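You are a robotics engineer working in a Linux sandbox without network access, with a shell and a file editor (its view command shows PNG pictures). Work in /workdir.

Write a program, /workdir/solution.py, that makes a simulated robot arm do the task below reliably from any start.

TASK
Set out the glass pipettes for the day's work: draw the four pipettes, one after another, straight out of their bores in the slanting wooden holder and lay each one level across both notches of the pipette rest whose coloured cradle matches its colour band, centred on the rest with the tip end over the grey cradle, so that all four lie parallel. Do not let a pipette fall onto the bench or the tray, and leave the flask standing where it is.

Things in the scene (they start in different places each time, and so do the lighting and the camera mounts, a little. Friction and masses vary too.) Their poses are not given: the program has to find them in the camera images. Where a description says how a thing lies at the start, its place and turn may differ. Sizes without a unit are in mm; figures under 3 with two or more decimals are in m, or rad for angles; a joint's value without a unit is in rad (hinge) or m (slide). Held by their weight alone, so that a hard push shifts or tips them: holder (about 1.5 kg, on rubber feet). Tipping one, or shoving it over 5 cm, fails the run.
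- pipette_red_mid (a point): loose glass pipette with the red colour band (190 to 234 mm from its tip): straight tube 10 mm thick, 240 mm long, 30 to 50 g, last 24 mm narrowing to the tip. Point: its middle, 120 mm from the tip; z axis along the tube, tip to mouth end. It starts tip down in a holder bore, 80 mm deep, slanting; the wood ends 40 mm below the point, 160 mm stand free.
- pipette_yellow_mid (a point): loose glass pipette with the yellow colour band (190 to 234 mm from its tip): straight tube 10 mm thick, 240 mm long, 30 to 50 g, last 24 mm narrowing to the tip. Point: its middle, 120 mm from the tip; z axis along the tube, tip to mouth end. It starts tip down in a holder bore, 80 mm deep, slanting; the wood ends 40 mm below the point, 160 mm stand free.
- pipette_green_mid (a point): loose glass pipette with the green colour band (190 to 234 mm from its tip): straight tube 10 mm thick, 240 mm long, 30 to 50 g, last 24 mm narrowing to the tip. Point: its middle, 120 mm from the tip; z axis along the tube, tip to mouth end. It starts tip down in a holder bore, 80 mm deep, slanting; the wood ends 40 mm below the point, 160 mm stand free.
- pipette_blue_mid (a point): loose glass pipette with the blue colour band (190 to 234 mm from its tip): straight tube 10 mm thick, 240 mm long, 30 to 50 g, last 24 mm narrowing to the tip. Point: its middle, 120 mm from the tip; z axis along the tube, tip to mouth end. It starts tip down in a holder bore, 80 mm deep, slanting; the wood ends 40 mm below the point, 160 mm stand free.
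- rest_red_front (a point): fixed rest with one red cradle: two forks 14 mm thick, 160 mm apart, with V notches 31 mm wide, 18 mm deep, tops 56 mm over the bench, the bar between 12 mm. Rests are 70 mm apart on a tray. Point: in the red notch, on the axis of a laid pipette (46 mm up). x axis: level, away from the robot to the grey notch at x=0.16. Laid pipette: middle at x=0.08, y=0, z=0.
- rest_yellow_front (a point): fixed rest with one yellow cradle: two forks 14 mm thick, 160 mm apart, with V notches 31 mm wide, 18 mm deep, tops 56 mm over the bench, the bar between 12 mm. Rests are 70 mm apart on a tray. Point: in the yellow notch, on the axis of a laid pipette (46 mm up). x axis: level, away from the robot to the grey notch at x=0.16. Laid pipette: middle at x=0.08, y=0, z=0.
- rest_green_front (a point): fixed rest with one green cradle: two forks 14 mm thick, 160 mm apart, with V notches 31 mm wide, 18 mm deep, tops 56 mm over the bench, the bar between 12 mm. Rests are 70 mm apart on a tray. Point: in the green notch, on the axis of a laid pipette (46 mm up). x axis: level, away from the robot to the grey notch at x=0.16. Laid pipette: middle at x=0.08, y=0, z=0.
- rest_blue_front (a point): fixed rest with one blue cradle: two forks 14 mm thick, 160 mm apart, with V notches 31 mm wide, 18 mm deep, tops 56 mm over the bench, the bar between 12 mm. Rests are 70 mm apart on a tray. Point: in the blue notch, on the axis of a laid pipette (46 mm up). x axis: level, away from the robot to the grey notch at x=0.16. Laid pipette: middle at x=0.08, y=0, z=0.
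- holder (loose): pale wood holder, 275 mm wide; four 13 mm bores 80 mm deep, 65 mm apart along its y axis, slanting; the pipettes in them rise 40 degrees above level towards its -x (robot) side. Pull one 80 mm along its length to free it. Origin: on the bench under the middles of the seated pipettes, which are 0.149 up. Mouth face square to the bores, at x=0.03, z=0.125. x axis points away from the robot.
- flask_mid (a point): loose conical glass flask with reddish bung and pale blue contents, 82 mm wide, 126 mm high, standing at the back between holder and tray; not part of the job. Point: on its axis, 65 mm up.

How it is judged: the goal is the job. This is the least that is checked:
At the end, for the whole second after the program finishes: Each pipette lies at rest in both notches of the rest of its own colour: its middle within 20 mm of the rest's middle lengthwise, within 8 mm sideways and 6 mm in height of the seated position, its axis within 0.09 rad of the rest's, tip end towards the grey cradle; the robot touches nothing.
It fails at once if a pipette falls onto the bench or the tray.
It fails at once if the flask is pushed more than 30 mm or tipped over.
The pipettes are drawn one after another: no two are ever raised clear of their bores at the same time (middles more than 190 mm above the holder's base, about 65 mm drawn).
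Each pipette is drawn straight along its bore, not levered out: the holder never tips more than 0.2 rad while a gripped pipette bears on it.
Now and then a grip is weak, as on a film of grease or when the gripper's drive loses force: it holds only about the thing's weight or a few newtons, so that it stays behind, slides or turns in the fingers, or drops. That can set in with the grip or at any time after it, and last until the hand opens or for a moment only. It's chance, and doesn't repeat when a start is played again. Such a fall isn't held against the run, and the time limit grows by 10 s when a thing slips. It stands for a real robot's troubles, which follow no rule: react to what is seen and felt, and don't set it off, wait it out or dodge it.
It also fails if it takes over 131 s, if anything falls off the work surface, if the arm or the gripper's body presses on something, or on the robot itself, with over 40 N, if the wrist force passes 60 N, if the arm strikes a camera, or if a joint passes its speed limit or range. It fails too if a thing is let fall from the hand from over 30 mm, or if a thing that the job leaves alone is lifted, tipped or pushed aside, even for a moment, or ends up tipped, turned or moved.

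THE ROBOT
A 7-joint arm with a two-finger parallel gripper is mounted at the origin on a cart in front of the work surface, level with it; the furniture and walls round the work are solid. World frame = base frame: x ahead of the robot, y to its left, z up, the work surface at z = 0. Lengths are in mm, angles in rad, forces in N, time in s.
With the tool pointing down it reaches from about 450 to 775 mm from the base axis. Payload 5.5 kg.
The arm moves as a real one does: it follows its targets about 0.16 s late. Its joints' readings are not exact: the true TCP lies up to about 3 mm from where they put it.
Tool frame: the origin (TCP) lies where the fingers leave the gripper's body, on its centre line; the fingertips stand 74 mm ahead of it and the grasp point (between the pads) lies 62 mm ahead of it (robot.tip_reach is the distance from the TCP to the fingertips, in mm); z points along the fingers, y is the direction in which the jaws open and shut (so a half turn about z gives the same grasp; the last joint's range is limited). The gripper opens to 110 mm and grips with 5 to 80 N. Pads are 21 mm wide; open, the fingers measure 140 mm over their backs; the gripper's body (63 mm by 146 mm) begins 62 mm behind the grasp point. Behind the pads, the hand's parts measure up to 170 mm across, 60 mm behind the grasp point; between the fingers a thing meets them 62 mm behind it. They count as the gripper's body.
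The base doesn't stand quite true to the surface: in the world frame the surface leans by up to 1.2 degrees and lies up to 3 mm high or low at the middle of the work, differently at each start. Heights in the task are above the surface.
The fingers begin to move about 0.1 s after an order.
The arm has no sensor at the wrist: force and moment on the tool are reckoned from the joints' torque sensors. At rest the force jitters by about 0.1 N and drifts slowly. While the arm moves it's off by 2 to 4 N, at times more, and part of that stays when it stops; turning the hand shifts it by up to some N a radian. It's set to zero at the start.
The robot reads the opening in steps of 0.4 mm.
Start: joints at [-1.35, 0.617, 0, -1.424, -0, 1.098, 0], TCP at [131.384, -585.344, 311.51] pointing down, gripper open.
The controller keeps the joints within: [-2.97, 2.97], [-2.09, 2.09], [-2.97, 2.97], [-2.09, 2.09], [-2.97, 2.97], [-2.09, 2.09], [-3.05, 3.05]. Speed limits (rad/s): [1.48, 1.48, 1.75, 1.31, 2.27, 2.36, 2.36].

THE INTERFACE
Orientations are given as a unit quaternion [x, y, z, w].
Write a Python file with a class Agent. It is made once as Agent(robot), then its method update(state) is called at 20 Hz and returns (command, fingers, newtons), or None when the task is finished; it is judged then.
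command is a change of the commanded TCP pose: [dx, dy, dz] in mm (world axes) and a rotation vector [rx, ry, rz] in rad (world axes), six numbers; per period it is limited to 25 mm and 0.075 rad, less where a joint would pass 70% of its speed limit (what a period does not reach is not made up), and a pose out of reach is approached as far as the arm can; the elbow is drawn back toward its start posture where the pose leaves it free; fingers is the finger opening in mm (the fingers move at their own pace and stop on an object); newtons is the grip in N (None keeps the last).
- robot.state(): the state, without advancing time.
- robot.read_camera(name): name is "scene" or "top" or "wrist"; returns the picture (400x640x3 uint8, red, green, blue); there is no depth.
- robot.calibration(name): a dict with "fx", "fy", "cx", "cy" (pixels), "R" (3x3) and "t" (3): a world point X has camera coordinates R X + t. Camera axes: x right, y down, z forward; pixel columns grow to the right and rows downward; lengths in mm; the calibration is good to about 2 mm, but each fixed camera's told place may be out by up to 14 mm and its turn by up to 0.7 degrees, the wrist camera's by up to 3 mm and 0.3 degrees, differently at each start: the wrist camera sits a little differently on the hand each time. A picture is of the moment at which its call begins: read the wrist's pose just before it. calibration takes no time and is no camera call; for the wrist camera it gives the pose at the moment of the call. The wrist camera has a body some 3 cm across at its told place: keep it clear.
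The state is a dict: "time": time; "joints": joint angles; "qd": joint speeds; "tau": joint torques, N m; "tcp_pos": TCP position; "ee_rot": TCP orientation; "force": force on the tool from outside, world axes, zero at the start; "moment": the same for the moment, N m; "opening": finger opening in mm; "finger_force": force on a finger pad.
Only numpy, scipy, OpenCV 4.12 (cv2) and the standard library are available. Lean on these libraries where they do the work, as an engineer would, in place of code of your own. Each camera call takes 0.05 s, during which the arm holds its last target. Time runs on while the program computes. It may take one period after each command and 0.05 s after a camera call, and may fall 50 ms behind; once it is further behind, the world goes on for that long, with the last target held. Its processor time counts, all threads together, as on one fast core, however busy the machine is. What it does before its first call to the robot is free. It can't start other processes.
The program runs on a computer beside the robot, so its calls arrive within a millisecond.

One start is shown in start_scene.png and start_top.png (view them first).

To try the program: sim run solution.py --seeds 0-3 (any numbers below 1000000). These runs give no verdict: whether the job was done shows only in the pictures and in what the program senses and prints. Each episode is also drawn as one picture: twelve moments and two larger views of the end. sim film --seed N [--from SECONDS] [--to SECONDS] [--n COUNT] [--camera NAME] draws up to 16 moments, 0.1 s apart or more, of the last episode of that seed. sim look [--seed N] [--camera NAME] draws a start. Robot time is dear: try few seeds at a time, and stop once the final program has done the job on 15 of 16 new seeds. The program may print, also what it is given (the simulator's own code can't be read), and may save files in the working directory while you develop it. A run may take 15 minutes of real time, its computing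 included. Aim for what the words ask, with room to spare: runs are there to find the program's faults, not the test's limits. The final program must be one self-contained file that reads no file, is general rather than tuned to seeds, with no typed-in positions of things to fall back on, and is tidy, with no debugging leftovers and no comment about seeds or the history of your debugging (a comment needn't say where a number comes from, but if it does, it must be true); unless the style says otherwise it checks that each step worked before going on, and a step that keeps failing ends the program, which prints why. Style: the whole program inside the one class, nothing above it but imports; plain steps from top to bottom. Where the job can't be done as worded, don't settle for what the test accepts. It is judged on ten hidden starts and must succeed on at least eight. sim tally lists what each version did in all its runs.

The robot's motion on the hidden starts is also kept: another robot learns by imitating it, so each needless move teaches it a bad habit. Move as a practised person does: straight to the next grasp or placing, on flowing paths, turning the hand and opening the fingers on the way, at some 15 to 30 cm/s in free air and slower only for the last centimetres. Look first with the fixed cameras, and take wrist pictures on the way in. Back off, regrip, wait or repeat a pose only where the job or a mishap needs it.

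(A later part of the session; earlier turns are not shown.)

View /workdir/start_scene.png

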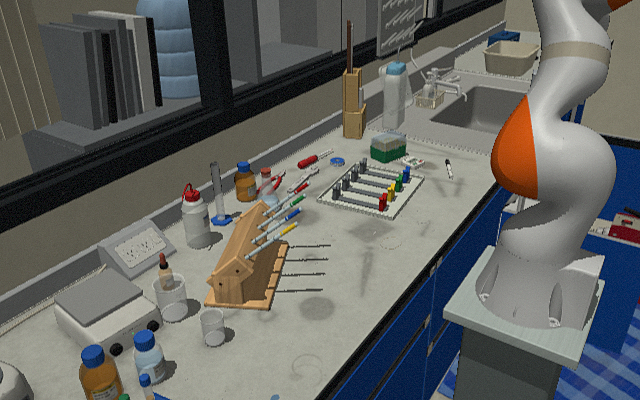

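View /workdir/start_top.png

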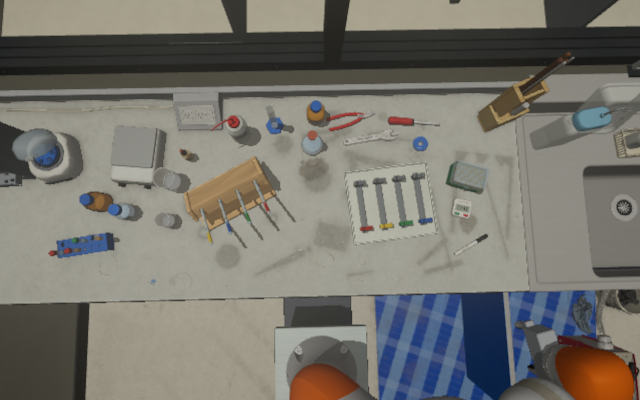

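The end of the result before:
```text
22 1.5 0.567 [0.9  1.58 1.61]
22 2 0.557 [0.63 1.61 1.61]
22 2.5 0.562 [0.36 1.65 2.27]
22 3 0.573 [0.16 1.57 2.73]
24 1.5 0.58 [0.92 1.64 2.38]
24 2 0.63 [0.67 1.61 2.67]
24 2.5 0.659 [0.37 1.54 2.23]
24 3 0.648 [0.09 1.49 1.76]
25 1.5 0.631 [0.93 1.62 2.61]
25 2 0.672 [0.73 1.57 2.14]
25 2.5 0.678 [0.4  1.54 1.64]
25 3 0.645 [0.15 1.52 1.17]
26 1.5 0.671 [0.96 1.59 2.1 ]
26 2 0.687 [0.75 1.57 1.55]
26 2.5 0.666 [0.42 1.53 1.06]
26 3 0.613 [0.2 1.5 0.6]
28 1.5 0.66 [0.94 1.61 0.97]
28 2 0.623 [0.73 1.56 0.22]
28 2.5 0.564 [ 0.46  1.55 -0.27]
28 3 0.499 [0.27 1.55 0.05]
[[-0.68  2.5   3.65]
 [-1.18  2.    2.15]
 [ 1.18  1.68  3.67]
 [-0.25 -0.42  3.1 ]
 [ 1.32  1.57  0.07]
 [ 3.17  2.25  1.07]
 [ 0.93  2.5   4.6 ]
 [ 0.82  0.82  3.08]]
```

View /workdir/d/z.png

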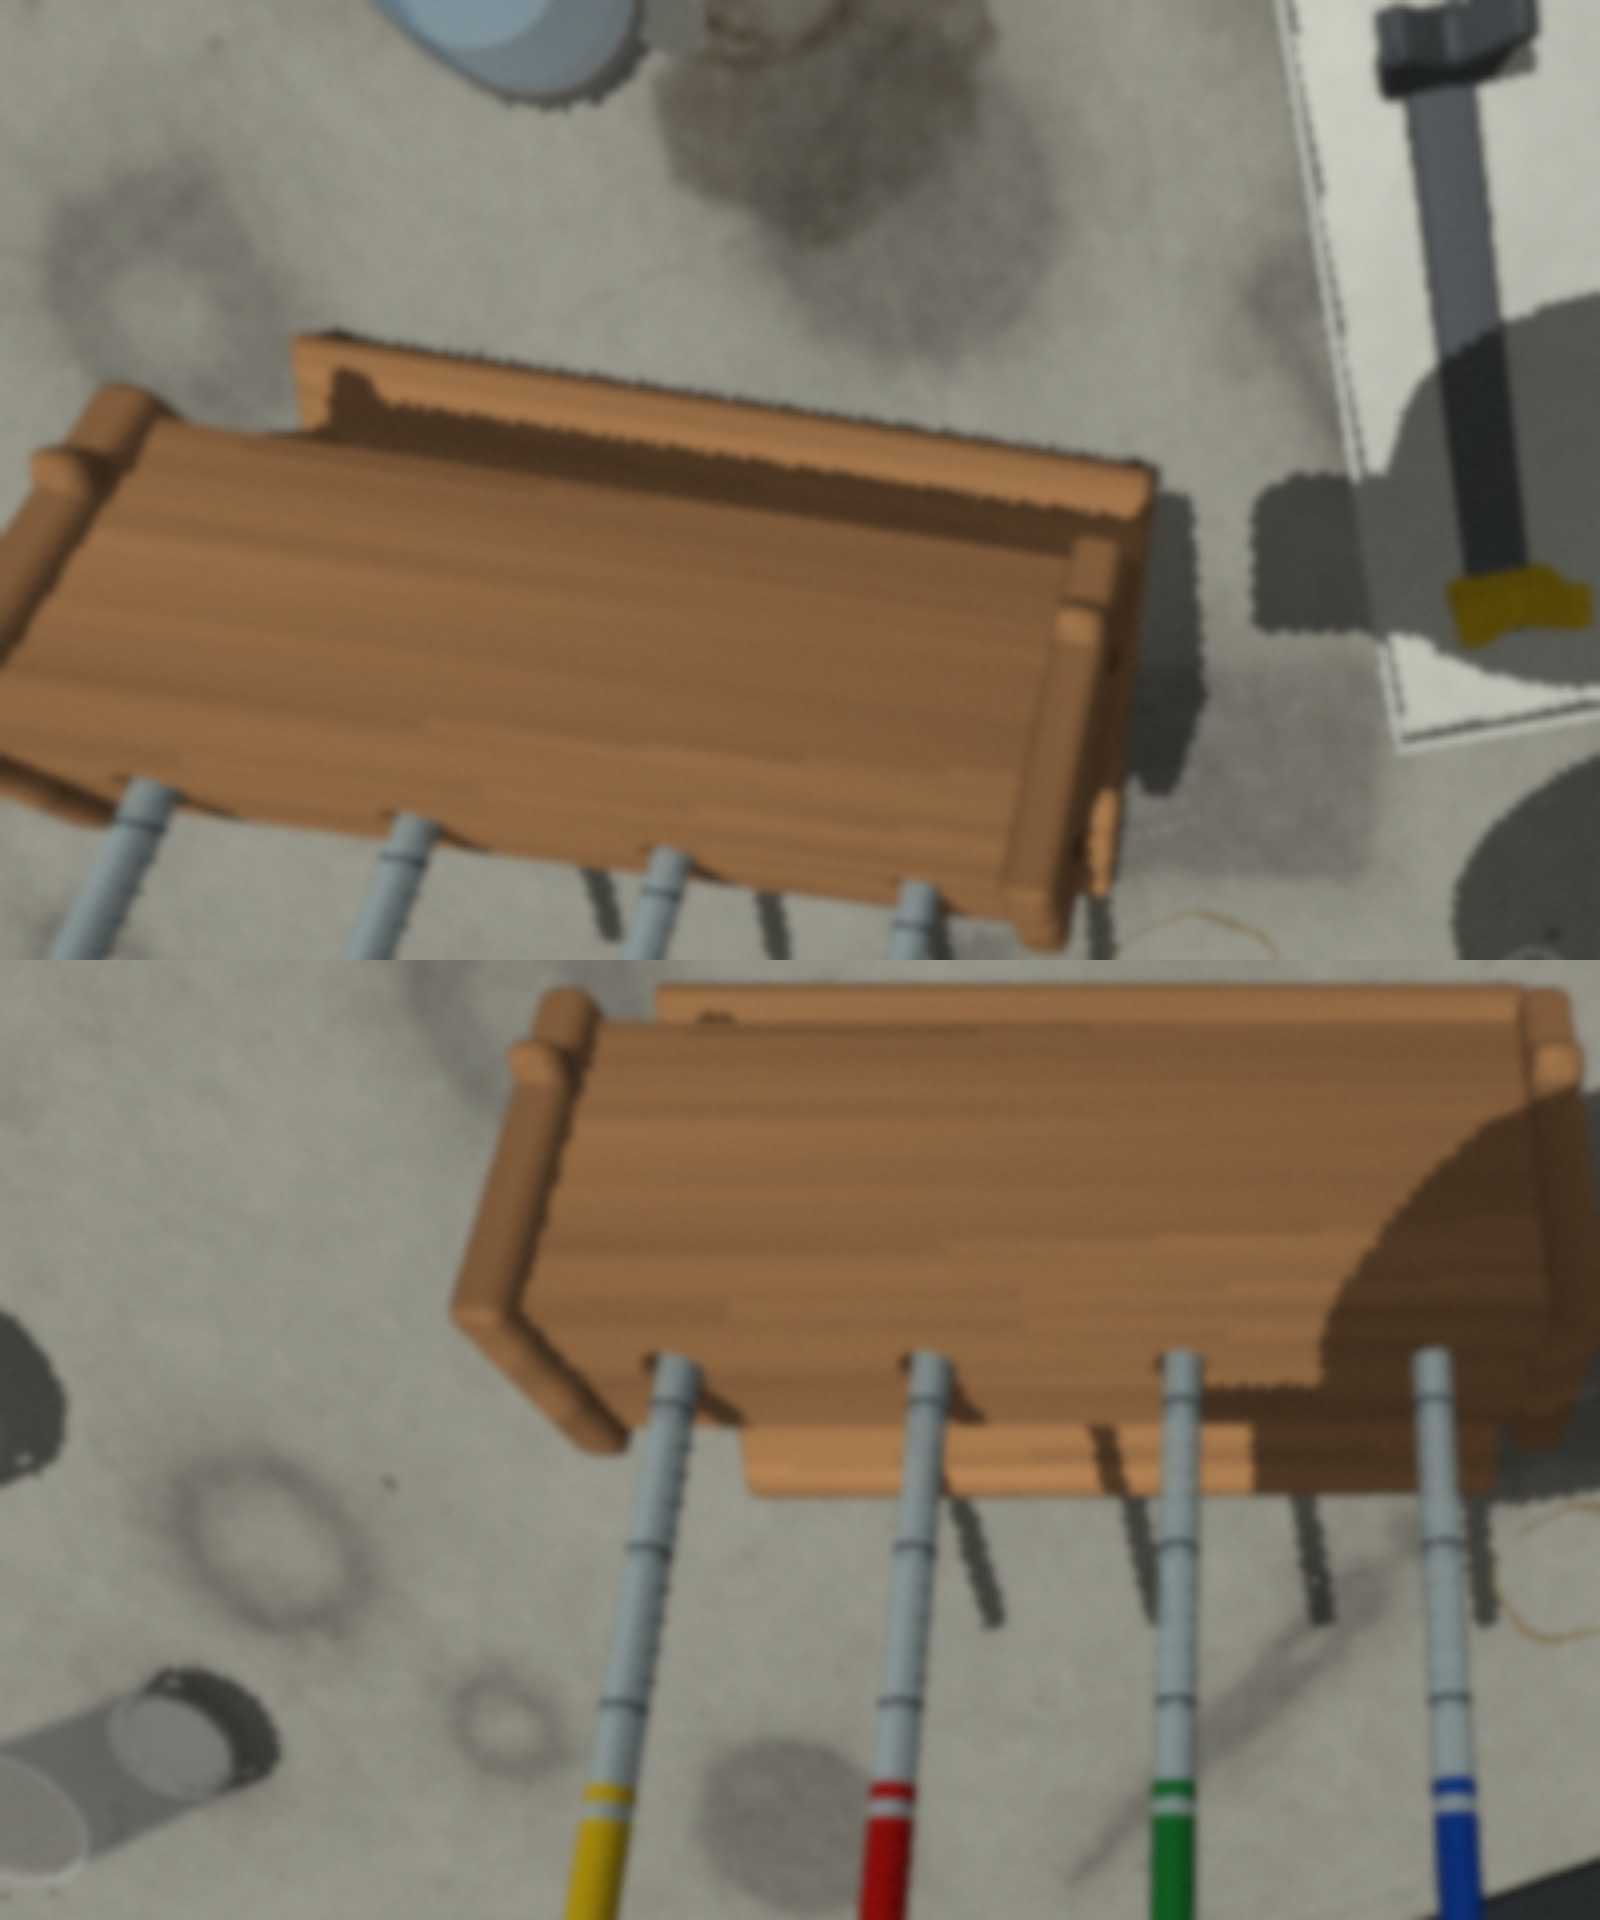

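```bash
cd /workdir; cat > solution.py <<'E'
import itertools
from types import SimpleNamespace

import cv2
import numpy as np
from scipy import ndimage, signal
from scipy.interpolate import BSpline
from scipy.optimize import least_squares
from scipy.spatial.transform import Rotation


class Agent:
    """Draws four pipettes from their holder and lays each on the rest of its colour.

    A pose is (x, y, z, yaw, tilt) of the grasp point; a positive tilt points the fingers
    back at the robot. A rod is a pipette's (middle, unit axis from tip to mouth end).
    A station is a place on a pipette, in mm from its tip.
    """

    HUES = {"red": (0, 8), "yellow": (26, 6), "green": (68, 16), "blue": (111, 9)}
    UP = np.array([0.0, 0.0, 1.0])
    RINGS = np.array([50.0, 90.0, 130.0, 170.0])  # stations of the dark graduation rings
    BAND = (190.0, 234.0)  # stations of the colour band's ends
    MIDDLE = 120.0
    RADIUS = 5.0
    BORE_SLOPE = np.radians(40)
    BORE_DEPTH = 80.0
    SEAT_HEIGHT = 46.0
    CRADLE_HEIGHT = 36.0  # centre of a cradle's coloured part
    GRASP_DEPTH = 62.0  # along the fingers, from the TCP
    PINCH_DEPTH = 70.0  # for a pipette that lies on something
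    CLEAR_HEIGHT = 225.0  # the grasp point passes over the holder at this height
    OPEN = 32.0
    GRIP = 20.0
    TRIES = 6

    def __init__(self, robot):
        self.robot = robot
        self.fingers = self.OPEN
        self.camera_offset = np.zeros(3)
        self.steps = self.job()

    def update(self, state):
        self.state = state
        try:
            return next(self.steps), self.fingers, self.GRIP
        except StopIteration:
            return None
        except RuntimeError as reason:
            print(f"Stopped: {reason}")
            return None

    # ------------------------------------------------------------------ the job

    def job(self):
        self.pose = self.measured_pose()
        self.calibrate_wrist_camera()
        self.survey()
        self.laid = []
        self.rods = dict(self.bores)
        for _ in range(self.TRIES * len(self.bores)):
            # Strays come first, then the bore nearest the tray, so none is carried over another.
            waiting = [colour for colour in self.bores if colour not in self.laid]
            if not waiting:
                break
            colour = min(waiting, key=self.in_bore)
            self.tries[colour] += 1
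            if self.tries[colour] > self.TRIES:
                raise RuntimeError(f"the {colour} pipette is not laid after {self.TRIES} tries")
            if self.rods[colour] is None:
                yield from self.search(colour)
            if (yield from self.grasp(colour)) and (yield from self.carry(colour)):
                yield from self.release(colour)
        yield from self.move([self.pose + [0, 0, 90, 0, 0]])
        print("All four pipettes are laid.")

    def survey(self):
        """Find the rows of bands and cradles roughly, in the top picture."""
        view = self.look("top")
        band_out = 96.0  # from a pipette's middle to the centre of its band
        band_height = 149 + band_out * np.sin(self.BORE_SLOPE)
        centre, yaw, colours = self.find_row(view, band_height, 65, lengthwise=False)
        axis = self.direction(yaw, self.BORE_SLOPE)
        self.bores = {
            colour: (centre + (i - 1.5) * 65 * self.leftward(yaw) - band_out * axis, axis)
            for i, colour in enumerate(colours)
        }
        centre, yaw, self.rest_order = self.find_row(view, self.CRADLE_HEIGHT, 70, lengthwise=True)
        self.tray = np.r_[centre, yaw, 0.0]  # centre of the cradles, yaw, sideways lean
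        self.tray_from_top = self.tray.copy()
        self.cradle_sightings = []
        self.tries = dict.fromkeys(colours, 0)

    def grasp(self, colour):
        """Go to a pipette, measuring it on the way in, and close the fingers on its middle."""
        seated = self.in_bore(colour)
        depth = self.GRASP_DEPTH if seated else self.PINCH_DEPTH
        first = not self.cradle_sightings
        tilt = self.grasp_tilt(colour)
        sightings = []

        def goal():
            return self.pose_for(self.rods[colour], self.MIDDLE, depth, tilt)

        def watch(left):
            if first and self.pose[1] < self.tray[1] + 130:
                self.track_tray(self.look())
            elif 12 < left < 260:
                self.track_pipette(colour, self.look(), sightings)

        self.fingers = self.OPEN if seated else 24.0
        end = goal()
        if first:
            via = [np.r_[self.tray[:2] + [20, -120], 260, self.tray[3] - 0.2, 0.1],
                   np.r_[self.tray[:2] + [0, 90], 260, self.tray[3], 0.1]]
        else:
            via = self.way_over(end, self.CLEAR_HEIGHT)
        if via:
            back = 40 * np.cos(end[4]) * self.direction(end[3], 0) * seated
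            via.append(np.r_[end[:2] + back[:2], max(via[-1][2], end[2] + 90), end[3], end[4] / 2])
        outcome = yield from self.move(via + [end + [0, 0, 40 * bool(via), 0, 0], end], watch, goal)
        if outcome == "bump" and self.pose[2] > goal()[2] + 5 or len(sightings) < 2 and via:
            return self.lose(colour, "could not be reached where it was thought to be")
        if seated and first:
            self.shift_bores(colour)

        self.fingers = 0.0
        yield from self.wait(0.8, lambda: self.state["finger_force"] > 0.7 * self.GRIP)
        if not 7 < self.state["opening"] < 14:
            return self.lose(colour, "is not between the fingers")
        position, rotation = self.measured_tool()
        middle, axis = self.rods[colour]
        middle, axis = rotation.T @ (middle - position), rotation.T @ axis
        self.held = (middle * [1, 0, 1], self.unit(axis * [1, 0, 1]))
        self.check_hold(colour)
        return True

    def carry(self, colour):
        """Draw the pipette if it is in its bore, take it across and lower it into its notches."""
        def watch(left):
            if left > 25 and self.check_hold(colour):
                return "slip"

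        for _ in range(self.TRIES):
            self.rods[colour] = self.held_in_world()
            end = self.laying_pose(colour)
            hang = max(0.0, self.MIDDLE * abs(np.sin(self.angles(self.held[1])[1] + end[4])))
            if self.in_bore(colour):
                middle, axis = self.bores[colour]
                along = np.r_[axis, 0, 0]
                free = self.pose + (self.BORE_DEPTH - (self.rods[colour][0] - middle) @ axis) * along
                lifted = free + 0.25 * (end - free)
                lifted[2] = free[2] + 75
                via = [(self.pose + free) / 2 + 20 * along, free + 45 * along, lifted]
                slow_start = np.linalg.norm(free - self.pose)
            else:
                via, slow_start = self.way_over(end, self.CLEAR_HEIGHT + hang), 10
            if via:
                via.append(np.r_[end[:2], min(via[-1][2], 170 + hang), end[3:]])
            via.append(end + [0, 0, 45 * bool(via), 0, 0])
            outcome = yield from self.move(via + [end], watch, slow_start=slow_start, holding=True)
            if outcome == "drop":
                return self.lose(colour, "has left the fingers")
            if outcome is None or outcome == "bump" and np.linalg.norm((self.pose - end)[:3]) < 6:
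                return True

            print(f"The {colour} pipette: {outcome} on the way.")
            self.check_hold(colour)
            self.rods[colour] = self.held_in_world()
            if self.in_bore(colour):
                yield from self.put_back(colour)
                return False
            if outcome == "bump":
                yield from self.move([self.pose + [0, 0, 30, 0, 0]])
        raise RuntimeError(f"the {colour} pipette cannot be carried to its rest")

    def put_back(self, colour):
        """Slide a badly held pipette home in its bore and let go, ready for a new grip."""
        middle, axis = self.bores[colour]
        back = max(0.0, (self.rods[colour][0] - middle) @ axis - 3)
        yield from self.move([self.pose - back * np.r_[axis, 0, 0]])
        self.check_hold(colour)
        self.rods[colour] = (middle + (self.held_in_world()[0] - middle) @ axis * axis, axis)
        yield from self.open_fingers()

    def release(self, colour):
        """Let go, and see that the pipette lies properly on its rest."""
        middle, axis = self.rest(colour)
        self.rods[colour] = (middle + (self.held_in_world()[0] - middle) @ axis * axis, axis)
        yield from self.open_fingers()
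        if not self.track_pipette(colour, self.look(), [], spread=(5, 2, 0.02)):
            self.lose(colour, "is not seen on its rest")
        elif self.on_rest(colour):
            self.laid.append(colour)
        else:
            print(f"The {colour} pipette lies badly and is taken again.")

    def search(self, colour):
        """Look for a lost pipette from above: first where it was lost, then round the bench."""
        holder = np.mean([middle for middle, _ in self.bores.values()], axis=0)
        spots = [self.pose[:2], self.rest(colour)[0][:2], holder[:2], self.tray[:2] + [180, 130]]
        for spot in spots + [spot + [90, 0] for spot in spots]:
            spot = spot * np.clip(np.linalg.norm(spot), 470, 690) / np.linalg.norm(spot)
            height = self.CLEAR_HEIGHT + 10
            yield from self.move([np.r_[self.pose[:2], height, self.pose[3:]],
                                  self.within_reach(np.r_[spot, height, self.tray[3], -0.15])])
            view = self.look()
            self.rods[colour] = self.find_pipette(colour, view)
            if self.rods[colour] is not None:
                return
        raise RuntimeError(f"the {colour} pipette is nowhere to be seen")

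    def lose(self, colour, why):
        print(f"The {colour} pipette {why}.")
        self.rods[colour] = None
        self.fingers = self.OPEN
        return False

    def open_fingers(self):
        self.fingers = self.OPEN
        yield from self.wait(1.5, lambda: self.state["opening"] > self.OPEN - 6)
        if self.state["opening"] < self.OPEN - 12:
            raise RuntimeError("the fingers do not open")

    # ------------------------------------------------------------------ where things are

    def cradle(self, colour, tray):
        offset = (self.rest_order.index(colour) - 1.5) * 70
        return tray[:3] + offset * (self.leftward(tray[3]) + tray[4] * self.UP)

    def rest(self, colour):
        """The rod of a pipette laid on this colour's rest."""
        axis = self.direction(self.tray[3], 0)
        notch = self.cradle(colour, self.tray) + (self.SEAT_HEIGHT - self.CRADLE_HEIGHT) * self.UP
        return notch - 80 * axis, axis

    def on_rest(self, colour):
        (middle, axis), (seat, level) = self.rods[colour], self.rest(colour)
        error = middle - seat
        return (abs(error @ level) < 10 and abs(error @ self.leftward(self.tray[3])) < 6
                and abs(error[2]) < 6 and np.linalg.norm(axis - level) < 0.07)

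    def in_bore(self, colour):
        if self.rods[colour] is None:
            return False
        (middle, axis), (seat, bore) = self.rods[colour], self.bores[colour]
        drawn = (middle - seat) @ bore
        return bool(drawn < self.BORE_DEPTH - 8 and np.linalg.norm(middle - seat - drawn * bore) < 25
                    and np.linalg.norm(axis - bore) < 0.25)

    def shift_bores(self, colour):
        """Move the whole holder to where one of its pipettes has been measured."""
        middle, axis = self.rods[colour]
        left, order = self.leftward(self.angles(axis)[0]), list(self.bores)
        for other in order:
            offset = 65 * (order.index(other) - order.index(colour))
            self.bores[other] = (middle + offset * (left + self.tray[4] * self.UP), axis)
        self.rods.update(self.bores)

    def held_in_world(self):
        position, rotation = self.measured_tool()
        return position + rotation @ self.held[0], rotation @ self.held[1]

    def hold_point(self):
        """Station and finger depth at which the held pipette crosses the pads' centre line."""
        middle, axis = self.held
        along = -middle[0] / axis[0]
        return self.MIDDLE + along, middle[2] + along * axis[2]

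    # ------------------------------------------------------------------ planning

    def pose_for(self, rod, station, depth, tilt):
        """The pose that has this station of the rod at this depth between the fingers."""
        point = rod[0] + (station - self.MIDDLE) * rod[1]
        bearing = np.arctan2(point[1], point[0])
        turn = (self.angles(rod[1])[0] - bearing + np.pi) % (2 * np.pi) - np.pi
        pose = np.r_[point, bearing + np.clip(turn, -2.9, 2.9), tilt]
        pose[:3] += (self.GRASP_DEPTH - depth) * self.tool(pose)[1].apply(self.UP)
        return pose

    def grasp_tilt(self, colour):
        """Share the pipette's slope between grasping and laying, so that both are easily reached."""
        rod = self.rods[colour]
        slope = self.angles(rod[1])[1]
        tilts = slope / 2 + np.linspace(-0.35, 0.3, 14)
        costs = [abs(tilt - slope / 2)
                 + self.overreach(self.pose_for(rod, self.MIDDLE, self.GRASP_DEPTH, tilt))
                 + self.overreach(self.pose_for(self.rest(colour), self.MIDDLE, self.GRASP_DEPTH, tilt - slope))
                 for tilt in tilts]
        return tilts[np.argmin(costs)]

    def laying_pose(self, colour):
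        """Where the held pipette is level just over its seat, with the fingers between the forks."""
        station, depth = self.hold_point()
        station = np.clip(station, self.MIDDLE - 45, self.MIDDLE + 45)
        tilt = np.clip(np.arcsin(self.held[1][2]), -0.65, 0.45)
        tilt = self.within_reach(self.pose_for(self.rest(colour), station, depth, tilt), slack=10)[4]
        return self.pose_for(self.rest(colour), station, depth, tilt) + [0, 0, 1, 0, 0]

    def way_over(self, end, height):
        """Via poses that rise clear of everything and set off towards `end`; none if it is close."""
        step = end - self.pose
        if np.linalg.norm(step[:2]) < 60 and abs(step[3]) < 0.15 and abs(
                step[:3] @ self.leftward(end[3])) < 8:
            return []
        if max(self.pose[1], end[1]) < self.tray[1] + 125 and abs(step[3]) < 0.4:
            height -= 100  # only the rests are in the way
        via = [self.pose + 0.3 * step]
        via[0][2] = max(height, self.pose[2])
        if self.pose[2] < height - 40:
            via.insert(0, self.pose + [0, 0, 0.6 * (height - self.pose[2]), 0, 0])
        return via

    def wrist_span(self, poses):
        """Distance from the arm's shoulder to its wrist."""
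        yaw, tilt = poses[..., 3], poses[..., 4]
        back = np.stack([np.cos(yaw) * np.sin(tilt), np.sin(yaw) * np.sin(tilt), np.cos(tilt)], -1)
        return np.linalg.norm(poses[..., :3] + 272 * back - 360 * self.UP, axis=-1)

    def overreach(self, poses, slack=0):
        span = self.wrist_span(poses)
        return np.maximum(0, np.maximum(435 - slack - span, span - 770 - slack)) / 20

    def within_reach(self, pose, slack=0):
        """The pose, tilted as little as brings it comfortably within the arm's reach."""
        options = pose + np.outer(np.linspace(-0.6, 0.6, 61), [0, 0, 0, 0, 1])
        return options[np.argmin(self.overreach(options, slack) + abs(options[:, 4] - pose[4]))]

    def timed_path(self, poses, slow_start):
        """A smooth curve through the control poses: its samples, their times, the lengths left."""
        poses = [self.pose] + poses
        poses[2:-2] = [self.within_reach(pose, slack=-15) for pose in poses[2:-2]]
        degree = min(2, len(poses) - 1)
        knots = np.r_[[0] * degree, np.linspace(0, 1, len(poses) - degree + 1), [1] * degree]
        path = BSpline(knots, np.array(poses), degree)(np.linspace(0, 1, 400))
        steps = np.diff(path, axis=0)
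        elbow = np.arccos(np.clip((self.wrist_span(path) ** 2 - 420 ** 2 - 400 ** 2) / (2 * 420 * 400), -1, 1))
        # Turns of the hand and the elbow count as lengths, so that they too keep their speed limits.
        lengths = np.max([np.linalg.norm(steps[:, :3], axis=1), 330 * np.linalg.norm(steps[:, 3:], axis=1),
                          470 * abs(np.diff(elbow))], axis=0) + 1e-6
        done = np.cumsum(lengths) - lengths / 2
        left = lengths.sum() - done
        speeds = np.min([np.full_like(done, 260), 15 + np.sqrt(900 * done), 30 + 3.2 * left,
                         np.sqrt(130 ** 2 + 900 * np.maximum(0, done - slow_start))], axis=0)
        return path, np.r_[0, np.cumsum(lengths / speeds)], np.r_[left, 0]

    # ------------------------------------------------------------------ motion

    def move(self, poses, watch=None, goal=None, slow_start=0, holding=False):
        """Follow a curve to the last pose. Returns None, or what cut the move short.

        watch(length left) may take a picture and may return a reason to stop; goal() is the
        latest estimate of the last pose, which the curve is eased towards.
        """
        path, times, left = self.timed_path(poses, slow_start)
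        clock, correction, outcome = 0.0, np.zeros(5), None
        force = self.state["force"].copy()
        trail = [self.pose]
        for tick in itertools.count(1):
            remaining = np.interp(clock, times, left)
            before = self.robot.state()["time"]
            if watch and tick % 5 == 0:
                outcome = watch(remaining)
            if holding and self.state["opening"] < 6:
                outcome = "drop"
            if np.linalg.norm(self.state["force"] - force) > 10:
                outcome = "bump"
            force += 0.08 * (self.state["force"] - force)
            if outcome:
                break
            error = goal() - path[-1] - correction if goal else np.zeros(5)
            if clock >= times[-1] and np.abs(error * [1, 1, 1, 100, 100]).max() < 0.3:
                break
            # The time a picture takes is made up over the following periods.
            lost = min(self.robot.state()["time"] - before, 0.05) if tick % 5 == 0 else self.lost / 2
            self.lost = lost if tick > 4 else 0.0
            clock += 0.05 + self.lost / 2
            correction += np.clip(0.3 * error, [-4, -4, -4, -0.015, -0.015], [4, 4, 4, 0.015, 0.015])
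            trail.append(self.pose)
            yield self.command(np.array([np.interp(clock, times, column) for column in path.T]) + correction)

        if outcome == "bump":
            yield self.command(trail[max(0, len(trail) - 6)])
        yield from self.wait(0.6, lambda: np.linalg.norm((self.measured_pose() - self.pose)[:3]) < 1.2)
        if np.linalg.norm((self.measured_pose() - self.pose)[:3]) > 2.5:
            wanted, self.pose = self.pose, self.measured_pose()
            if not outcome and np.linalg.norm((wanted - path[0])[:3]) > 1:
                outcome = "shortfall"
        if holding and self.state["opening"] < 6:
            outcome = "drop"
        return outcome

    def wait(self, limit, finished):
        deadline = self.state["time"] + limit
        while not finished() and self.state["time"] < deadline:
            yield np.zeros(6)

    def command(self, pose):
        (old_position, old_rotation), (position, rotation) = self.tool(self.pose), self.tool(pose)
        self.pose = pose
        return np.r_[position - old_position, (rotation * old_rotation.inv()).as_rotvec()]

    def tool(self, pose):
        rotation = Rotation.from_euler("ZY", [pose[3], np.pi + pose[4]])
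        return pose[:3] - self.GRASP_DEPTH * rotation.apply(self.UP), rotation

    def measured_tool(self):
        state = self.robot.state()
        return state["tcp_pos"], Rotation.from_quat(state["ee_rot"]).as_matrix()

    def measured_pose(self):
        position, rotation = self.measured_tool()
        point = position + self.GRASP_DEPTH * rotation[:, 2]
        yaw, tilt = self.angles(rotation[:, 0])
        bearing = np.arctan2(point[1], point[0])
        return np.r_[point, bearing + (yaw - bearing + np.pi) % (2 * np.pi) - np.pi, tilt]

    # ------------------------------------------------------------------ geometry

    @staticmethod
    def unit(vector):
        return vector / np.linalg.norm(vector, axis=-1, keepdims=True)

    @staticmethod
    def direction(yaw, slope):
        return np.array([-np.cos(yaw) * np.cos(slope), -np.sin(yaw) * np.cos(slope), np.sin(slope)])

    @staticmethod
    def angles(axis):
        return np.arctan2(-axis[1], -axis[0]), np.arcsin(axis[2])

    @staticmethod
    def leftward(yaw):
        return np.array([-np.sin(yaw), np.cos(yaw), 0.0])

    @staticmethod
    def project(view, points):
        local = (points - view.origin) @ view.rotation.T
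        return local[..., :2] / np.maximum(local[..., 2:], 1) * view.focal + view.centre

    @staticmethod
    def unproject(view, pixels, height):
        rays = np.c_[(pixels - view.centre) / view.focal, np.ones(len(pixels))] @ view.rotation
        return view.origin + rays * (height - view.origin[2]) / rays[:, 2:]

    # ------------------------------------------------------------------ pictures

    def look(self, name="wrist", in_tool_frame=False):
        """Take a picture; `free` marks the pixels that the hand does not cover."""
        opening = self.robot.state()["opening"]
        position, rotation = self.measured_tool()
        lens = self.robot.calibration(name)
        image = self.robot.read_camera(name)
        view = SimpleNamespace(
            image=image, rotation=lens["R"], origin=-lens["R"].T @ lens["t"],
            focal=np.array([lens["fx"], lens["fy"]]), centre=np.array([lens["cx"], lens["cy"]]),
            free=np.ones(image.shape[:2], np.uint8))
        if name != "wrist":
            return view
        view.rotation = view.rotation @ rotation
        view.origin = rotation.T @ (view.origin - position) + self.camera_offset
        view.free[int(self.project(view, np.array([-32.0, 0, -12]))[1]) - 5:] = 0
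        if in_tool_frame:
            return view
        for side in (-1, 1):
            corners = [(x, side * (opening / 2 + y), z) for x in (-12, 12)
                       for y, z in ((-1, 75), (14, 75), (-1, 0), (25, 0))]
            outline = cv2.convexHull(self.project(view, np.array(corners)).astype(np.int32))
            cv2.fillConvexPoly(view.free, outline, 0)
        view.rotation, view.origin = view.rotation @ rotation.T, position + rotation @ view.origin
        return view

    def calibrate_wrist_camera(self):
        """Find the camera's true place on the hand from the outlines of the black finger pads."""
        half = self.state["opening"] / 2
        view = self.look(in_tool_frame=True)
        brightness = np.log(cv2.GaussianBlur(view.image.mean(2), (0, 0), 0.7) + 40)
        points, normals = [], []
        for side in (-1, 1):
            corners = np.array(list(itertools.product((-10.5, 10.5), (side * half, side * (half + 2)), (48, 74))))
            pixels = self.project(view, corners)
            hull = cv2.convexHull(pixels.astype(np.float32), returnPoints=False)[:, 0]
            for a, b in zip(hull, np.roll(hull, -1)):
                edge = pixels[b] - pixels[a]
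                count = int(np.linalg.norm(edge) / 4)
                points += [corners[a] + (i + 0.5) / count * (corners[b] - corners[a]) for i in range(count)]
                normals += [1.2 * self.unit(np.array([edge[1], -edge[0]]))] * count
        grid = np.array(list(itertools.product(np.linspace(-1, 1, 9), repeat=3)))
        for size in (5, 1.2, 0.3):
            offsets = self.camera_offset + size * grid
            pixels = self.project(view, np.array(points) - offsets[:, None])
            contrast = self.sample(brightness, pixels + normals) - self.sample(brightness, pixels - normals)
            self.camera_offset = offsets[contrast.mean(1).argmax()]

    @staticmethod
    def sample(image, pixels):
        return cv2.remap(image, pixels.astype(np.float32), None, cv2.INTER_LINEAR)

    def colour_mask(self, image, colour):
        hue, saturation, value = cv2.split(cv2.cvtColor(image, cv2.COLOR_RGB2HSV))
        centre, width = self.HUES[colour]
        near = abs((hue.astype(np.int16) - centre + 90) % 180 - 90) <= width
        return near & (saturation > (145 if colour in ("red", "yellow") else 110)) & (value > 25)

    def blobs(self, view, colour, height, areas):
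        """Patches of a colour, taken to lie at a height: (centre, long axis, pixel, whether whole)."""
        mask = self.colour_mask(view.image, colour).astype(np.uint8)
        count, labels, boxes, centres = cv2.connectedComponentsWithStats(mask)
        hidden = cv2.dilate(1 - view.free, np.ones((3, 3)), borderValue=1)
        for label in 1 + np.flatnonzero((boxes[1:, 4] >= 8) & (boxes[1:, 4] < 6000)):
            x, y, width, tall, area = boxes[label]
            rows, columns = np.nonzero(labels[y:y + tall, x:x + width] == label)
            points = self.unproject(view, np.c_[columns + x, rows + y], height)
            centre = points.mean(0)
            scale = view.rotation[2] @ (centre - view.origin) / view.focal[0]
            if areas[0] < area * scale ** 2 < areas[1] and 200 < centre[0] < 900 and abs(centre[1]) < 650:
                long_axis = np.linalg.eigh(np.cov(points.T))[1][:, 2]
                yield centre, long_axis, centres[label], not hidden[rows + y, columns + x].any()

    def find_row(self, view, height, pitch, lengthwise):
        """Four evenly spaced patches, one of each colour: centre, yaw, colours from right to left."""
        best_error, best = 15.0, None
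        places = np.arange(4) - 1.5
        for patches in itertools.product(*[self.blobs(view, colour, height, (70, 1200)) for colour in self.HUES]):
            points = np.array([patch[0] for patch in patches])
            order = np.argsort(points[:, 1])
            left = self.unit(places @ points[order])
            error = abs(points[order] - points.mean(0) - np.outer(places * pitch, left)).max()
            if error < best_error and (np.mean([abs(patch[1] @ left) for patch in patches]) > 0.7) == lengthwise:
                best_error = error
                best = points.mean(0), np.arctan2(-left[0], left[1]), [list(self.HUES)[i] for i in order]
        if best is None:
            raise RuntimeError(f"the four {'cradles' if lengthwise else 'bands'} are not in the top picture")
        return best

    def track_tray(self, view):
        """Refit the tray to the cradles seen so far; the top camera's error is the holder's too."""
        for colour in self.rest_order:
            expected = self.cradle(colour, self.tray)
            self.cradle_sightings += [
                (view, colour, pixel)
                for centre, _, pixel, whole in self.blobs(view, colour, expected[2], (400, 3000))
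                if whole and np.linalg.norm(centre - expected) < 38]

        def misfit(tray):
            errors = [self.project(seen, self.cradle(colour, tray)) - pixel
                      for seen, colour, pixel in self.cradle_sightings]
            return np.r_[np.ravel(errors), (tray - self.tray_from_top) / [15, 15, 6, 0.02, 0.015]]

        tray = least_squares(misfit, self.tray, loss="soft_l1", x_scale=[1, 1, 1, 0.01, 0.01], max_nfev=6).x
        self.bores = {colour: (middle + tray[:3] - self.tray[:3], axis)
                      for colour, (middle, axis) in self.bores.items()}
        self.rods.update(self.bores)
        self.tray = tray

    def trace(self, view, rod, colour, sideways):
        """Follow a pipette that lies near `rod`: what is seen along its centre line, per half mm."""
        middle, axis = rod
        side = self.unit(np.cross(axis, view.origin - middle))
        along = np.arange(-180, 180, 0.5)
        across = np.arange(-sideways - 10, sideways + 10.1, 0.5)
        points = middle + along[:, None, None] * axis + across[:, None] * side
        pixels = self.project(view, points)
        strip, visible = self.sample(view.image, pixels), self.sample(view.free, pixels) > 0
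        band = self.colour_mask(strip, colour)
        # The glass is greener, against red, than anything it usually lies over.
        tint = np.clip(np.log((strip[..., 1] + np.float32(10)) / (strip[..., 0] + np.float32(10))), -0.03, 0.14)
        tint[band] = 0.14
        tint = cv2.blur(tint, (1, 9))
        inside, wide = cv2.blur(tint, (19, 1)), cv2.blur(tint, (33, 1))
        glass = (inside - (33 * wide - 19 * inside) / 14) * visible

        coarse = np.clip(glass, 0, 0.1).reshape(-1, 20, len(across)).mean(1)[6:-6]
        columns = np.arange(20, len(across) - 20)
        ends = np.stack(np.meshgrid(columns, columns), -1).reshape(-1, 2)
        share = np.linspace(0, 1, len(coarse))
        scores = self.sample(coarse, np.stack(np.broadcast_arrays(
            ends[:, :1] + share * (ends[:, 1:] - ends[:, :1]), np.arange(len(coarse))), -1)).sum(1)
        start, end = ends[scores.argmax()]
        line = np.clip(start + (end - start) * (along + 115) / 230, 8, len(across) - 9)
        rows, column = np.arange(len(along)), np.rint(line).astype(int)

        # A ring is a dark line right across the tube; the finer marks cross only part of it.
        grey = strip.mean(2) + 10
        lanes = [np.mean([grey[rows, column + i] for i in lane], axis=0)
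                 for lane in ((-7, -6, -5), (-2, -1, 0, 1, 2), (5, 6, 7))]
        darkness = [1 - lane / ndimage.grey_closing(lane, 11) for lane in lanes]
        ring = np.min([ndimage.maximum_filter1d(dark, 5) for dark in darkness], axis=0)
        seen = ndimage.minimum_filter1d(visible[rows, column], 9)
        coloured = band[rows, column]
        plain = seen & ~ndimage.maximum_filter1d(coloured, 13)
        peaks = signal.find_peaks(ndimage.gaussian_filter1d(darkness[1], 1) * plain, 0.04, distance=10)[0]
        peaks = peaks[ring[peaks] > 0.055]
        runs = np.flatnonzero(np.diff(ndimage.binary_closing(ndimage.binary_opening(coloured, [1] * 3), [1] * 17)))
        return SimpleNamespace(
            along=along, seen=seen, coloured=coloured, glass=np.clip(glass[rows, column] / 0.05, 0, 1),
            pixels=self.project(view, middle + along[:, None] * axis + np.interp(
                line, np.arange(len(across)), across)[:, None] * side),
            rings=peaks, strength=np.minimum(ring[peaks] / 0.12, 1),
            edges=[(i, 0 if coloured[i + 2] else 1) for i in runs if seen[i]])

    def landmarks(self, view, rod, colour, pivot, sideways, slide, lift, turn):
        """Name the rings and band ends in a picture: [(view, station, pixel)] and a score.

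        The pipette may differ from `rod` by the given amounts: sideways, along itself, towards
        the camera, and turned towards the camera about the station `pivot`.
        """
        line = self.trace(view, rod, colour, sideways)
        index = np.array(list(line.rings) + [i for i, _ in line.edges], int)
        names = np.array([self.RINGS] * len(line.rings) + [[self.BAND[end]] * 4 for _, end in line.edges])
        if len(index) < 2:
            return [], 0.0
        weights = np.r_[line.strength, np.ones(len(line.edges))]
        probes = np.flatnonzero(line.seen)[::16]

        # Cast the line's points from the camera onto each candidate pipette, in the plane of sight.
        camera = view.origin - rod[0] - (pivot - self.MIDDLE) * rod[1]
        camera_x = camera @ rod[1]
        camera_y = np.linalg.norm(camera - camera_x * rod[1])
        lifts, turns = (grid.reshape(-1, 1) for grid in np.meshgrid(
            np.linspace(-lift, lift, 2 * int(np.ceil(20 * lift / camera_y)) + 1),
            np.linspace(-turn, turn, 2 * int(np.ceil(turn / 0.07)) + 1)))
        ray_x = line.along[np.r_[index, probes]] + self.MIDDLE - pivot - camera_x
        sin, cos = np.sin(turns), np.cos(turns)
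        reach = (self.RADIUS + (lifts - camera_y) * cos + camera_x * sin) / np.minimum(
            -ray_x * sin - camera_y * cos, -1)
        stations = pivot + (camera_x + reach * ray_x) * cos + (camera_y * (1 - reach) - lifts) * sin

        # Slide each candidate so that one mark takes one name, and score the rest of the picture.
        slides = (names - stations[:, :len(index), None]).reshape(len(stations), -1)
        candidate, choice = np.nonzero(abs(slides) < slide)
        if not len(candidate):
            return [], 0.0
        slides = slides[candidate, choice]
        marks, spots = np.split(stations[candidate] + slides[:, None], [len(index)], axis=1)
        gaps = abs(marks[..., None] - names)
        score = (weights * np.exp(-(gaps.min(2) / 2.5) ** 2)).sum(1)
        score += 0.2 * ((spots > 15) & (spots < 188)) @ (line.glass[probes] - 0.5)
        score += 0.2 * ((spots > 200) & (spots < 232)) @ (2.0 * line.coloured[probes] - 1)
        score -= 0.2 * ((spots > 0) & (spots < 185)) @ line.coloured[probes]
        score -= 0.25 * (abs(slides) / slide + abs(lifts[candidate, 0]) / lift + abs(turns[candidate, 0]) / turn)
        best = score.argmax()
        found = {names[i, gaps[best, i].argmin()]: line.pixels[index[i]]
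                 for i in np.argsort(weights) if gaps[best, i].min() < 3}
        return [(view, station, pixel) for station, pixel in found.items()], score[best]

    def landmark_errors(self, rod, marks):
        """Pixel errors of landmarks, which lie on the side of the tube that faces the camera."""
        origins = np.array([view.origin for view, _, _ in marks])
        points = rod[0] + np.outer([station - self.MIDDLE for _, station, _ in marks], rod[1])
        facing = origins - points
        points += self.RADIUS * self.unit(facing - np.outer(facing @ rod[1], rod[1]))
        local = np.einsum("nij,nj->ni", [view.rotation for view, _, _ in marks], points - origins)
        lens = marks[0][0]
        return local[:, :2] / local[:, 2:] * lens.focal + lens.centre - [pixel for _, _, pixel in marks]

    def fit_rod(self, rod, marks, pivot, spread):
        """Fit a rod to landmarks. spread: expected change along, sideways, up, in yaw, in slope."""
        side = self.unit(np.cross(self.UP, rod[1]))
        frame = np.array([rod[1], side, np.cross(rod[1], side)])
        point = rod[0] + (pivot - self.MIDDLE) * rod[1]

        def changed(x):
            change = x * spread
            axis = self.unit(np.r_[np.cos(change[4]), change[3], np.sin(change[4])] @ frame)
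            return point + change[:3] @ frame - (pivot - self.MIDDLE) * axis, axis

        def misfit(x):
            errors = self.landmark_errors(changed(x), marks).ravel() / 0.5
            return np.r_[errors / (1 + (errors / 3) ** 2) ** 0.25, x]

        return changed(least_squares(misfit, np.zeros(5), method="lm", max_nfev=90, xtol=1e-4, ftol=1e-4).x)

    def track_pipette(self, colour, view, sightings, spread=(15, 15, 0.15)):
        """Add a picture to the sightings of a pipette at rest, and refit it to the latest of them."""
        rod = self.rods[colour]
        seated = self.in_bore(colour)
        marks, score = self.landmarks(view, rod, colour, self.MIDDLE, 15, 20, 20, 0.05 if seated else 0.25)
        if len(marks) < 2 or score < 1.5:
            return False
        sightings.append(marks)
        slide, lift, turn = spread
        if seated:
            rod, turn = (rod[0], self.bores[colour][1]), 0.01
        self.rods[colour] = self.fit_rod(
            rod, sum(sightings[-5:], []), self.MIDDLE, np.array([slide, slide, lift, 2 * turn, turn]))
        return True

    def check_hold(self, colour):
        """Measure how the pipette sits in the fingers. True if it has moved there."""
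        view = self.look(in_tool_frame=True)
        station, _ = self.hold_point()
        marks, _ = self.landmarks(view, self.held, colour, station, 4, 10, 4, 0.07)
        if len(marks) >= 2 and abs(self.landmark_errors(self.held, marks)[:, 1]).max() < 4:
            return False
        marks, score = self.landmarks(view, self.held, colour, station, 5, 110, 12, 0.9)
        if len(marks) < 2 or score < 1.5:
            return False
        self.held = self.fit_rod(self.held, marks, station, np.array([40, 0.01, 4, 0.001, 0.2]))
        return True

    def find_pipette(self, colour, view):
        """The best pipette that any patch of its colour can be the band of, or None."""
        best_score, best = 3.0, None
        band_centre = 216.0
        for height in (25.0, 110.0, 200.0):
            for centre, long_axis, _, _ in self.blobs(view, colour, height, (150, 900)):
                for axis in (long_axis, -long_axis):
                    rod = (centre - (band_centre - self.MIDDLE) * axis, axis)
                    marks, score = self.landmarks(view, rod, colour, band_centre, 25, 25, 55, 0.85)
                    if len(marks) >= 3 and score > best_score:
                        best_score = score
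                        best = self.fit_rod(rod, marks, band_centre, np.array([60, 30, 60, 0.2, 0.3]))
        return best
E
cat > devtail.py <<'E'


import pickle, os, time as _t
_Base = Agent
class Agent(_Base):
    def __init__(s, r):
        super().__init__(r); s.pics=[]; s.log=[]; s.ev=[]; s.slow=0; s.lost=0
        np.set_printoptions(precision=1,suppress=True,linewidth=200)
    def look(s,name='wrist',in_tool_frame=False):
        st=s.robot.state(); v=super().look(name,in_tool_frame)
        s.pics.append(('t' if in_tool_frame else 'w',name,st,v,v.image,dict(getattr(s,'rods',{})),getattr(s,'held',None))); return v
    def update(s,st):
        t=_t.process_time()
        try: c=super().update(st)
        except Exception:
            import traceback; traceback.print_exc(); print(traceback.format_exc()); c=None
        s.log.append((st,s.pose.copy(),_t.process_time()-t,s.fingers))
        if c is None:
            for n in('top','scene','wrist'): s.look(n)
            T=np.array([l[0]['time'] for l in s.log]);print('cam',s.camera_offset,'tray',s.tray[:3],s.tray[3:]*1000,len(s.cradle_sightings),'overruns',(np.diff(T)>.11).sum(),'cpu',np.sort([l[2]*1000 for l in s.log])[-8:])
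            f='d/run_%03d.pkl'%len([f for f in os.listdir('d') if f.startswith('run_')]);print(f)
            pickle.dump((s.pics,s.log,dict(tray=s.tray,bores=s.bores,order=s.rest_order)),open(f,'wb'))
        return c
    def grasp(s,c):
        r=yield from super().grasp(c)
        if r: print('%.1f grip'%s.state['time'],c,s.rods[c][0],np.degrees(s.angles(s.rods[c][1])),'vs bore',s.rods[c][0]-s.bores[c][0],'hold',np.array(s.hold_point()),'tilt %.2f'%s.pose[4],'dF',s.state['force']-s.log[-6][0]['force'])
        return r
    def check_hold(s,c):
        r=super().check_hold(c)
        if r: print('%.2f moved'%s.state['time'],np.array(s.hold_point()),'%.2f'%np.arcsin(s.held[1][2]),'ff %.1f'%s.state['finger_force'])
        return r
    def release(s,c):
        f=s.state['force'].copy()
        yield from super().release(c)
        if s.rods[c] is not None:
            m,a=s.rest(c);print('%.1f laid'%s.state['time'],c,'err',s.rods[c][0]-m,(s.rods[c][1]-a)*100,'dF',f-s.state['force'])
E
cat > mk.sh <<'E'
cat solution.py devtail.py $1 > dev.py
E
sh mk.sh; sim run dev.py --seeds 0
```

```text
seed 0: stopped at 33.25 s: the program stopped with an error, or used up its computing time (33.25 s)
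  peaks (forces smoothed over 0.04 s; joint_speed as a share of its limit): {'wrist_N': 8.54, 'joint_speed': 0.43}
  printed:
    Traceback (most recent call last):
      File "/workdir/dev.py", line 736, in update
        pickle.dump((s.pics,s.log,dict(tray=s.tray,bores=s.bores,order=s.rest_order)),open(f,'wb'))
        ~~~~~~~~~~~^^^^^^^^^^^^^^^^^^^^^^^^^^^^^^^^^^^^^^^^^^^^^^^^^^^^^^^^^^^^^^^^^^^^^^^^^^^^^^^^
    OSError: [Errno 27] File too large
    4.7 grip blue [457.3  29.3 151.1] [-21.9  39.9] vs bore [0. 0. 0.] hold [120.1  62. ] tilt 0.35 dF [0.6 1.2 1.9]
    8.8 laid blue err [-0.2 -1.5 -0.4] [ 0.  -0.   0.8] dF [-0.6 -1.8  1.4]
    12.5 grip green [482.   89.3 151.9] [-21.4  39.8] vs bore [ 0.4 -0.3 -0.1] hold [120.   62.1] tilt 0.35 dF [-0.5  0.9  1.6]
    16.6 laid green err [-0.1 -1.5 -0.4] [0.  0.4 0.8] dF [-0.8 -3.8  3.6]
    20.2 grip red [506.6 149.3 152.7] [-21.7  39.9] vs bore [ 0.8 -0.6 -0.3] hold [120.  62.] tilt 0.35 dF [0.9 2.2 0.7]
    24.4 laid red err [ 0.1 -2.  -1.4] [ 0.  -0.   0.2] dF [-1.4 -3.4  4.8]
    27.9 grip yellow [530.8 209.6 153. ] [-21.8  40. ] vs bore [ 0.8 -0.7 -1.1] hold [120.   62.1] tilt 0.35 dF [-0.7 -0.1  0.2]
    31.9 laid yellow err [ 0.  -2.5 -1.4] [0.  0.  0.2] dF [-1.9 -4.1  4.7]
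    All four pipettes are laid.
    cam [-0.6  2.5  2.3] tray [ 499.9 -266.9   33.8] [-49.   15.4] 33 overruns 1 cpu [20.  20.1 21.6 22.1 23.5 24.9 25.4 65.1]
    d/run_000.pkl
seed 0 drawn, picture: /workdir/pics/film_10_0.png
1 run
```

View /workdir/pics/film_10_0.png

```bash
cd /workdir; ls -la d/run*; wc -l solution.py; df -h . | tail -1
```

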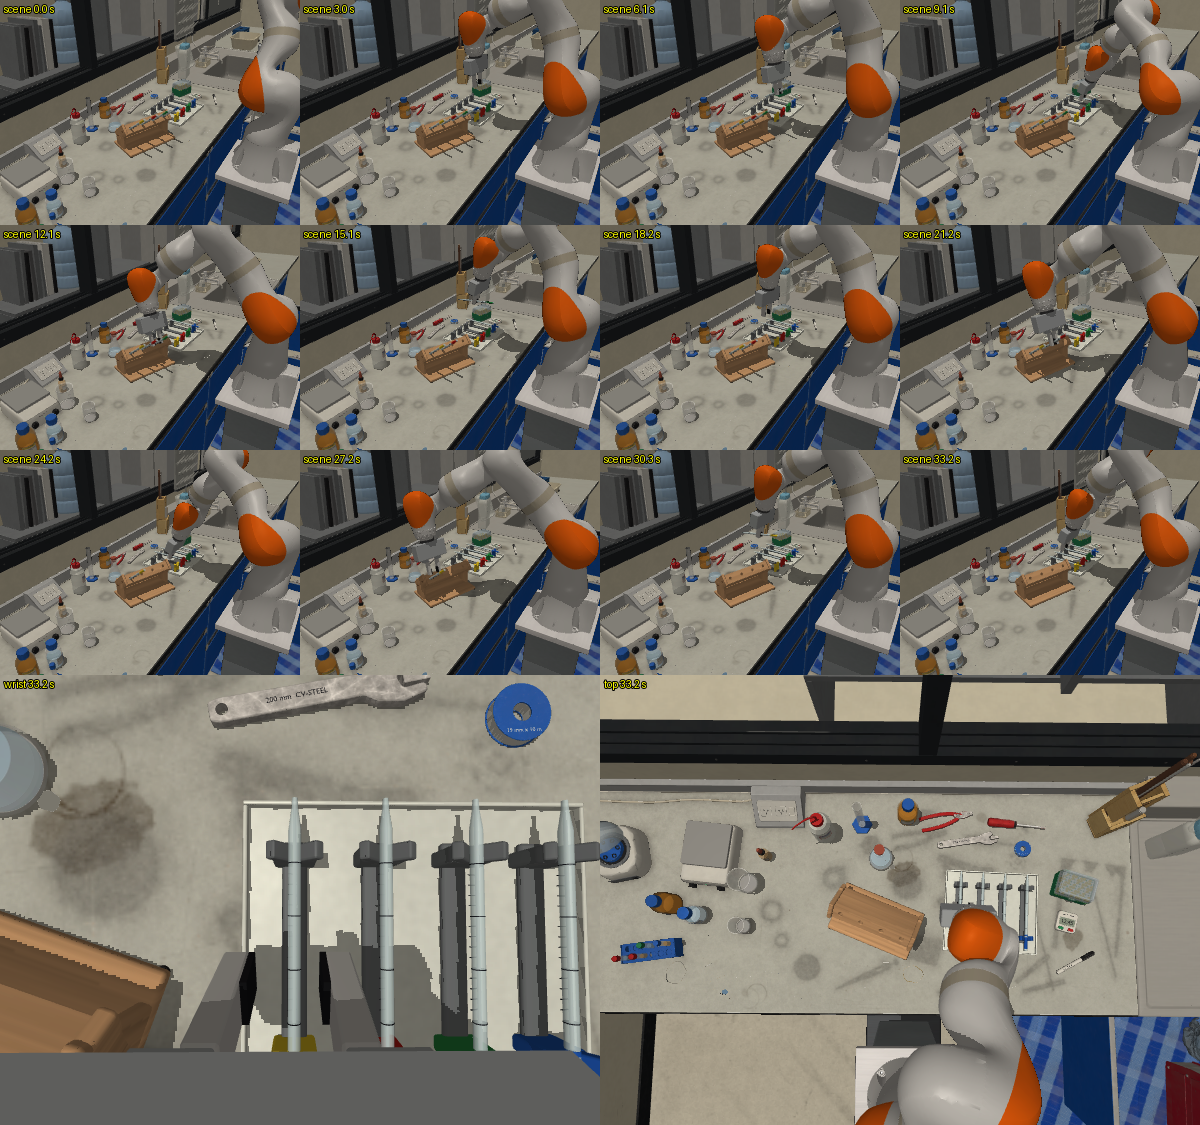

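```text
-rw-r--r-- 1 agent agent 67108864 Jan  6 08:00 d/run_000.pkl
714 solution.py
/dev/vda        252G  1.9G   80G   3% /
```

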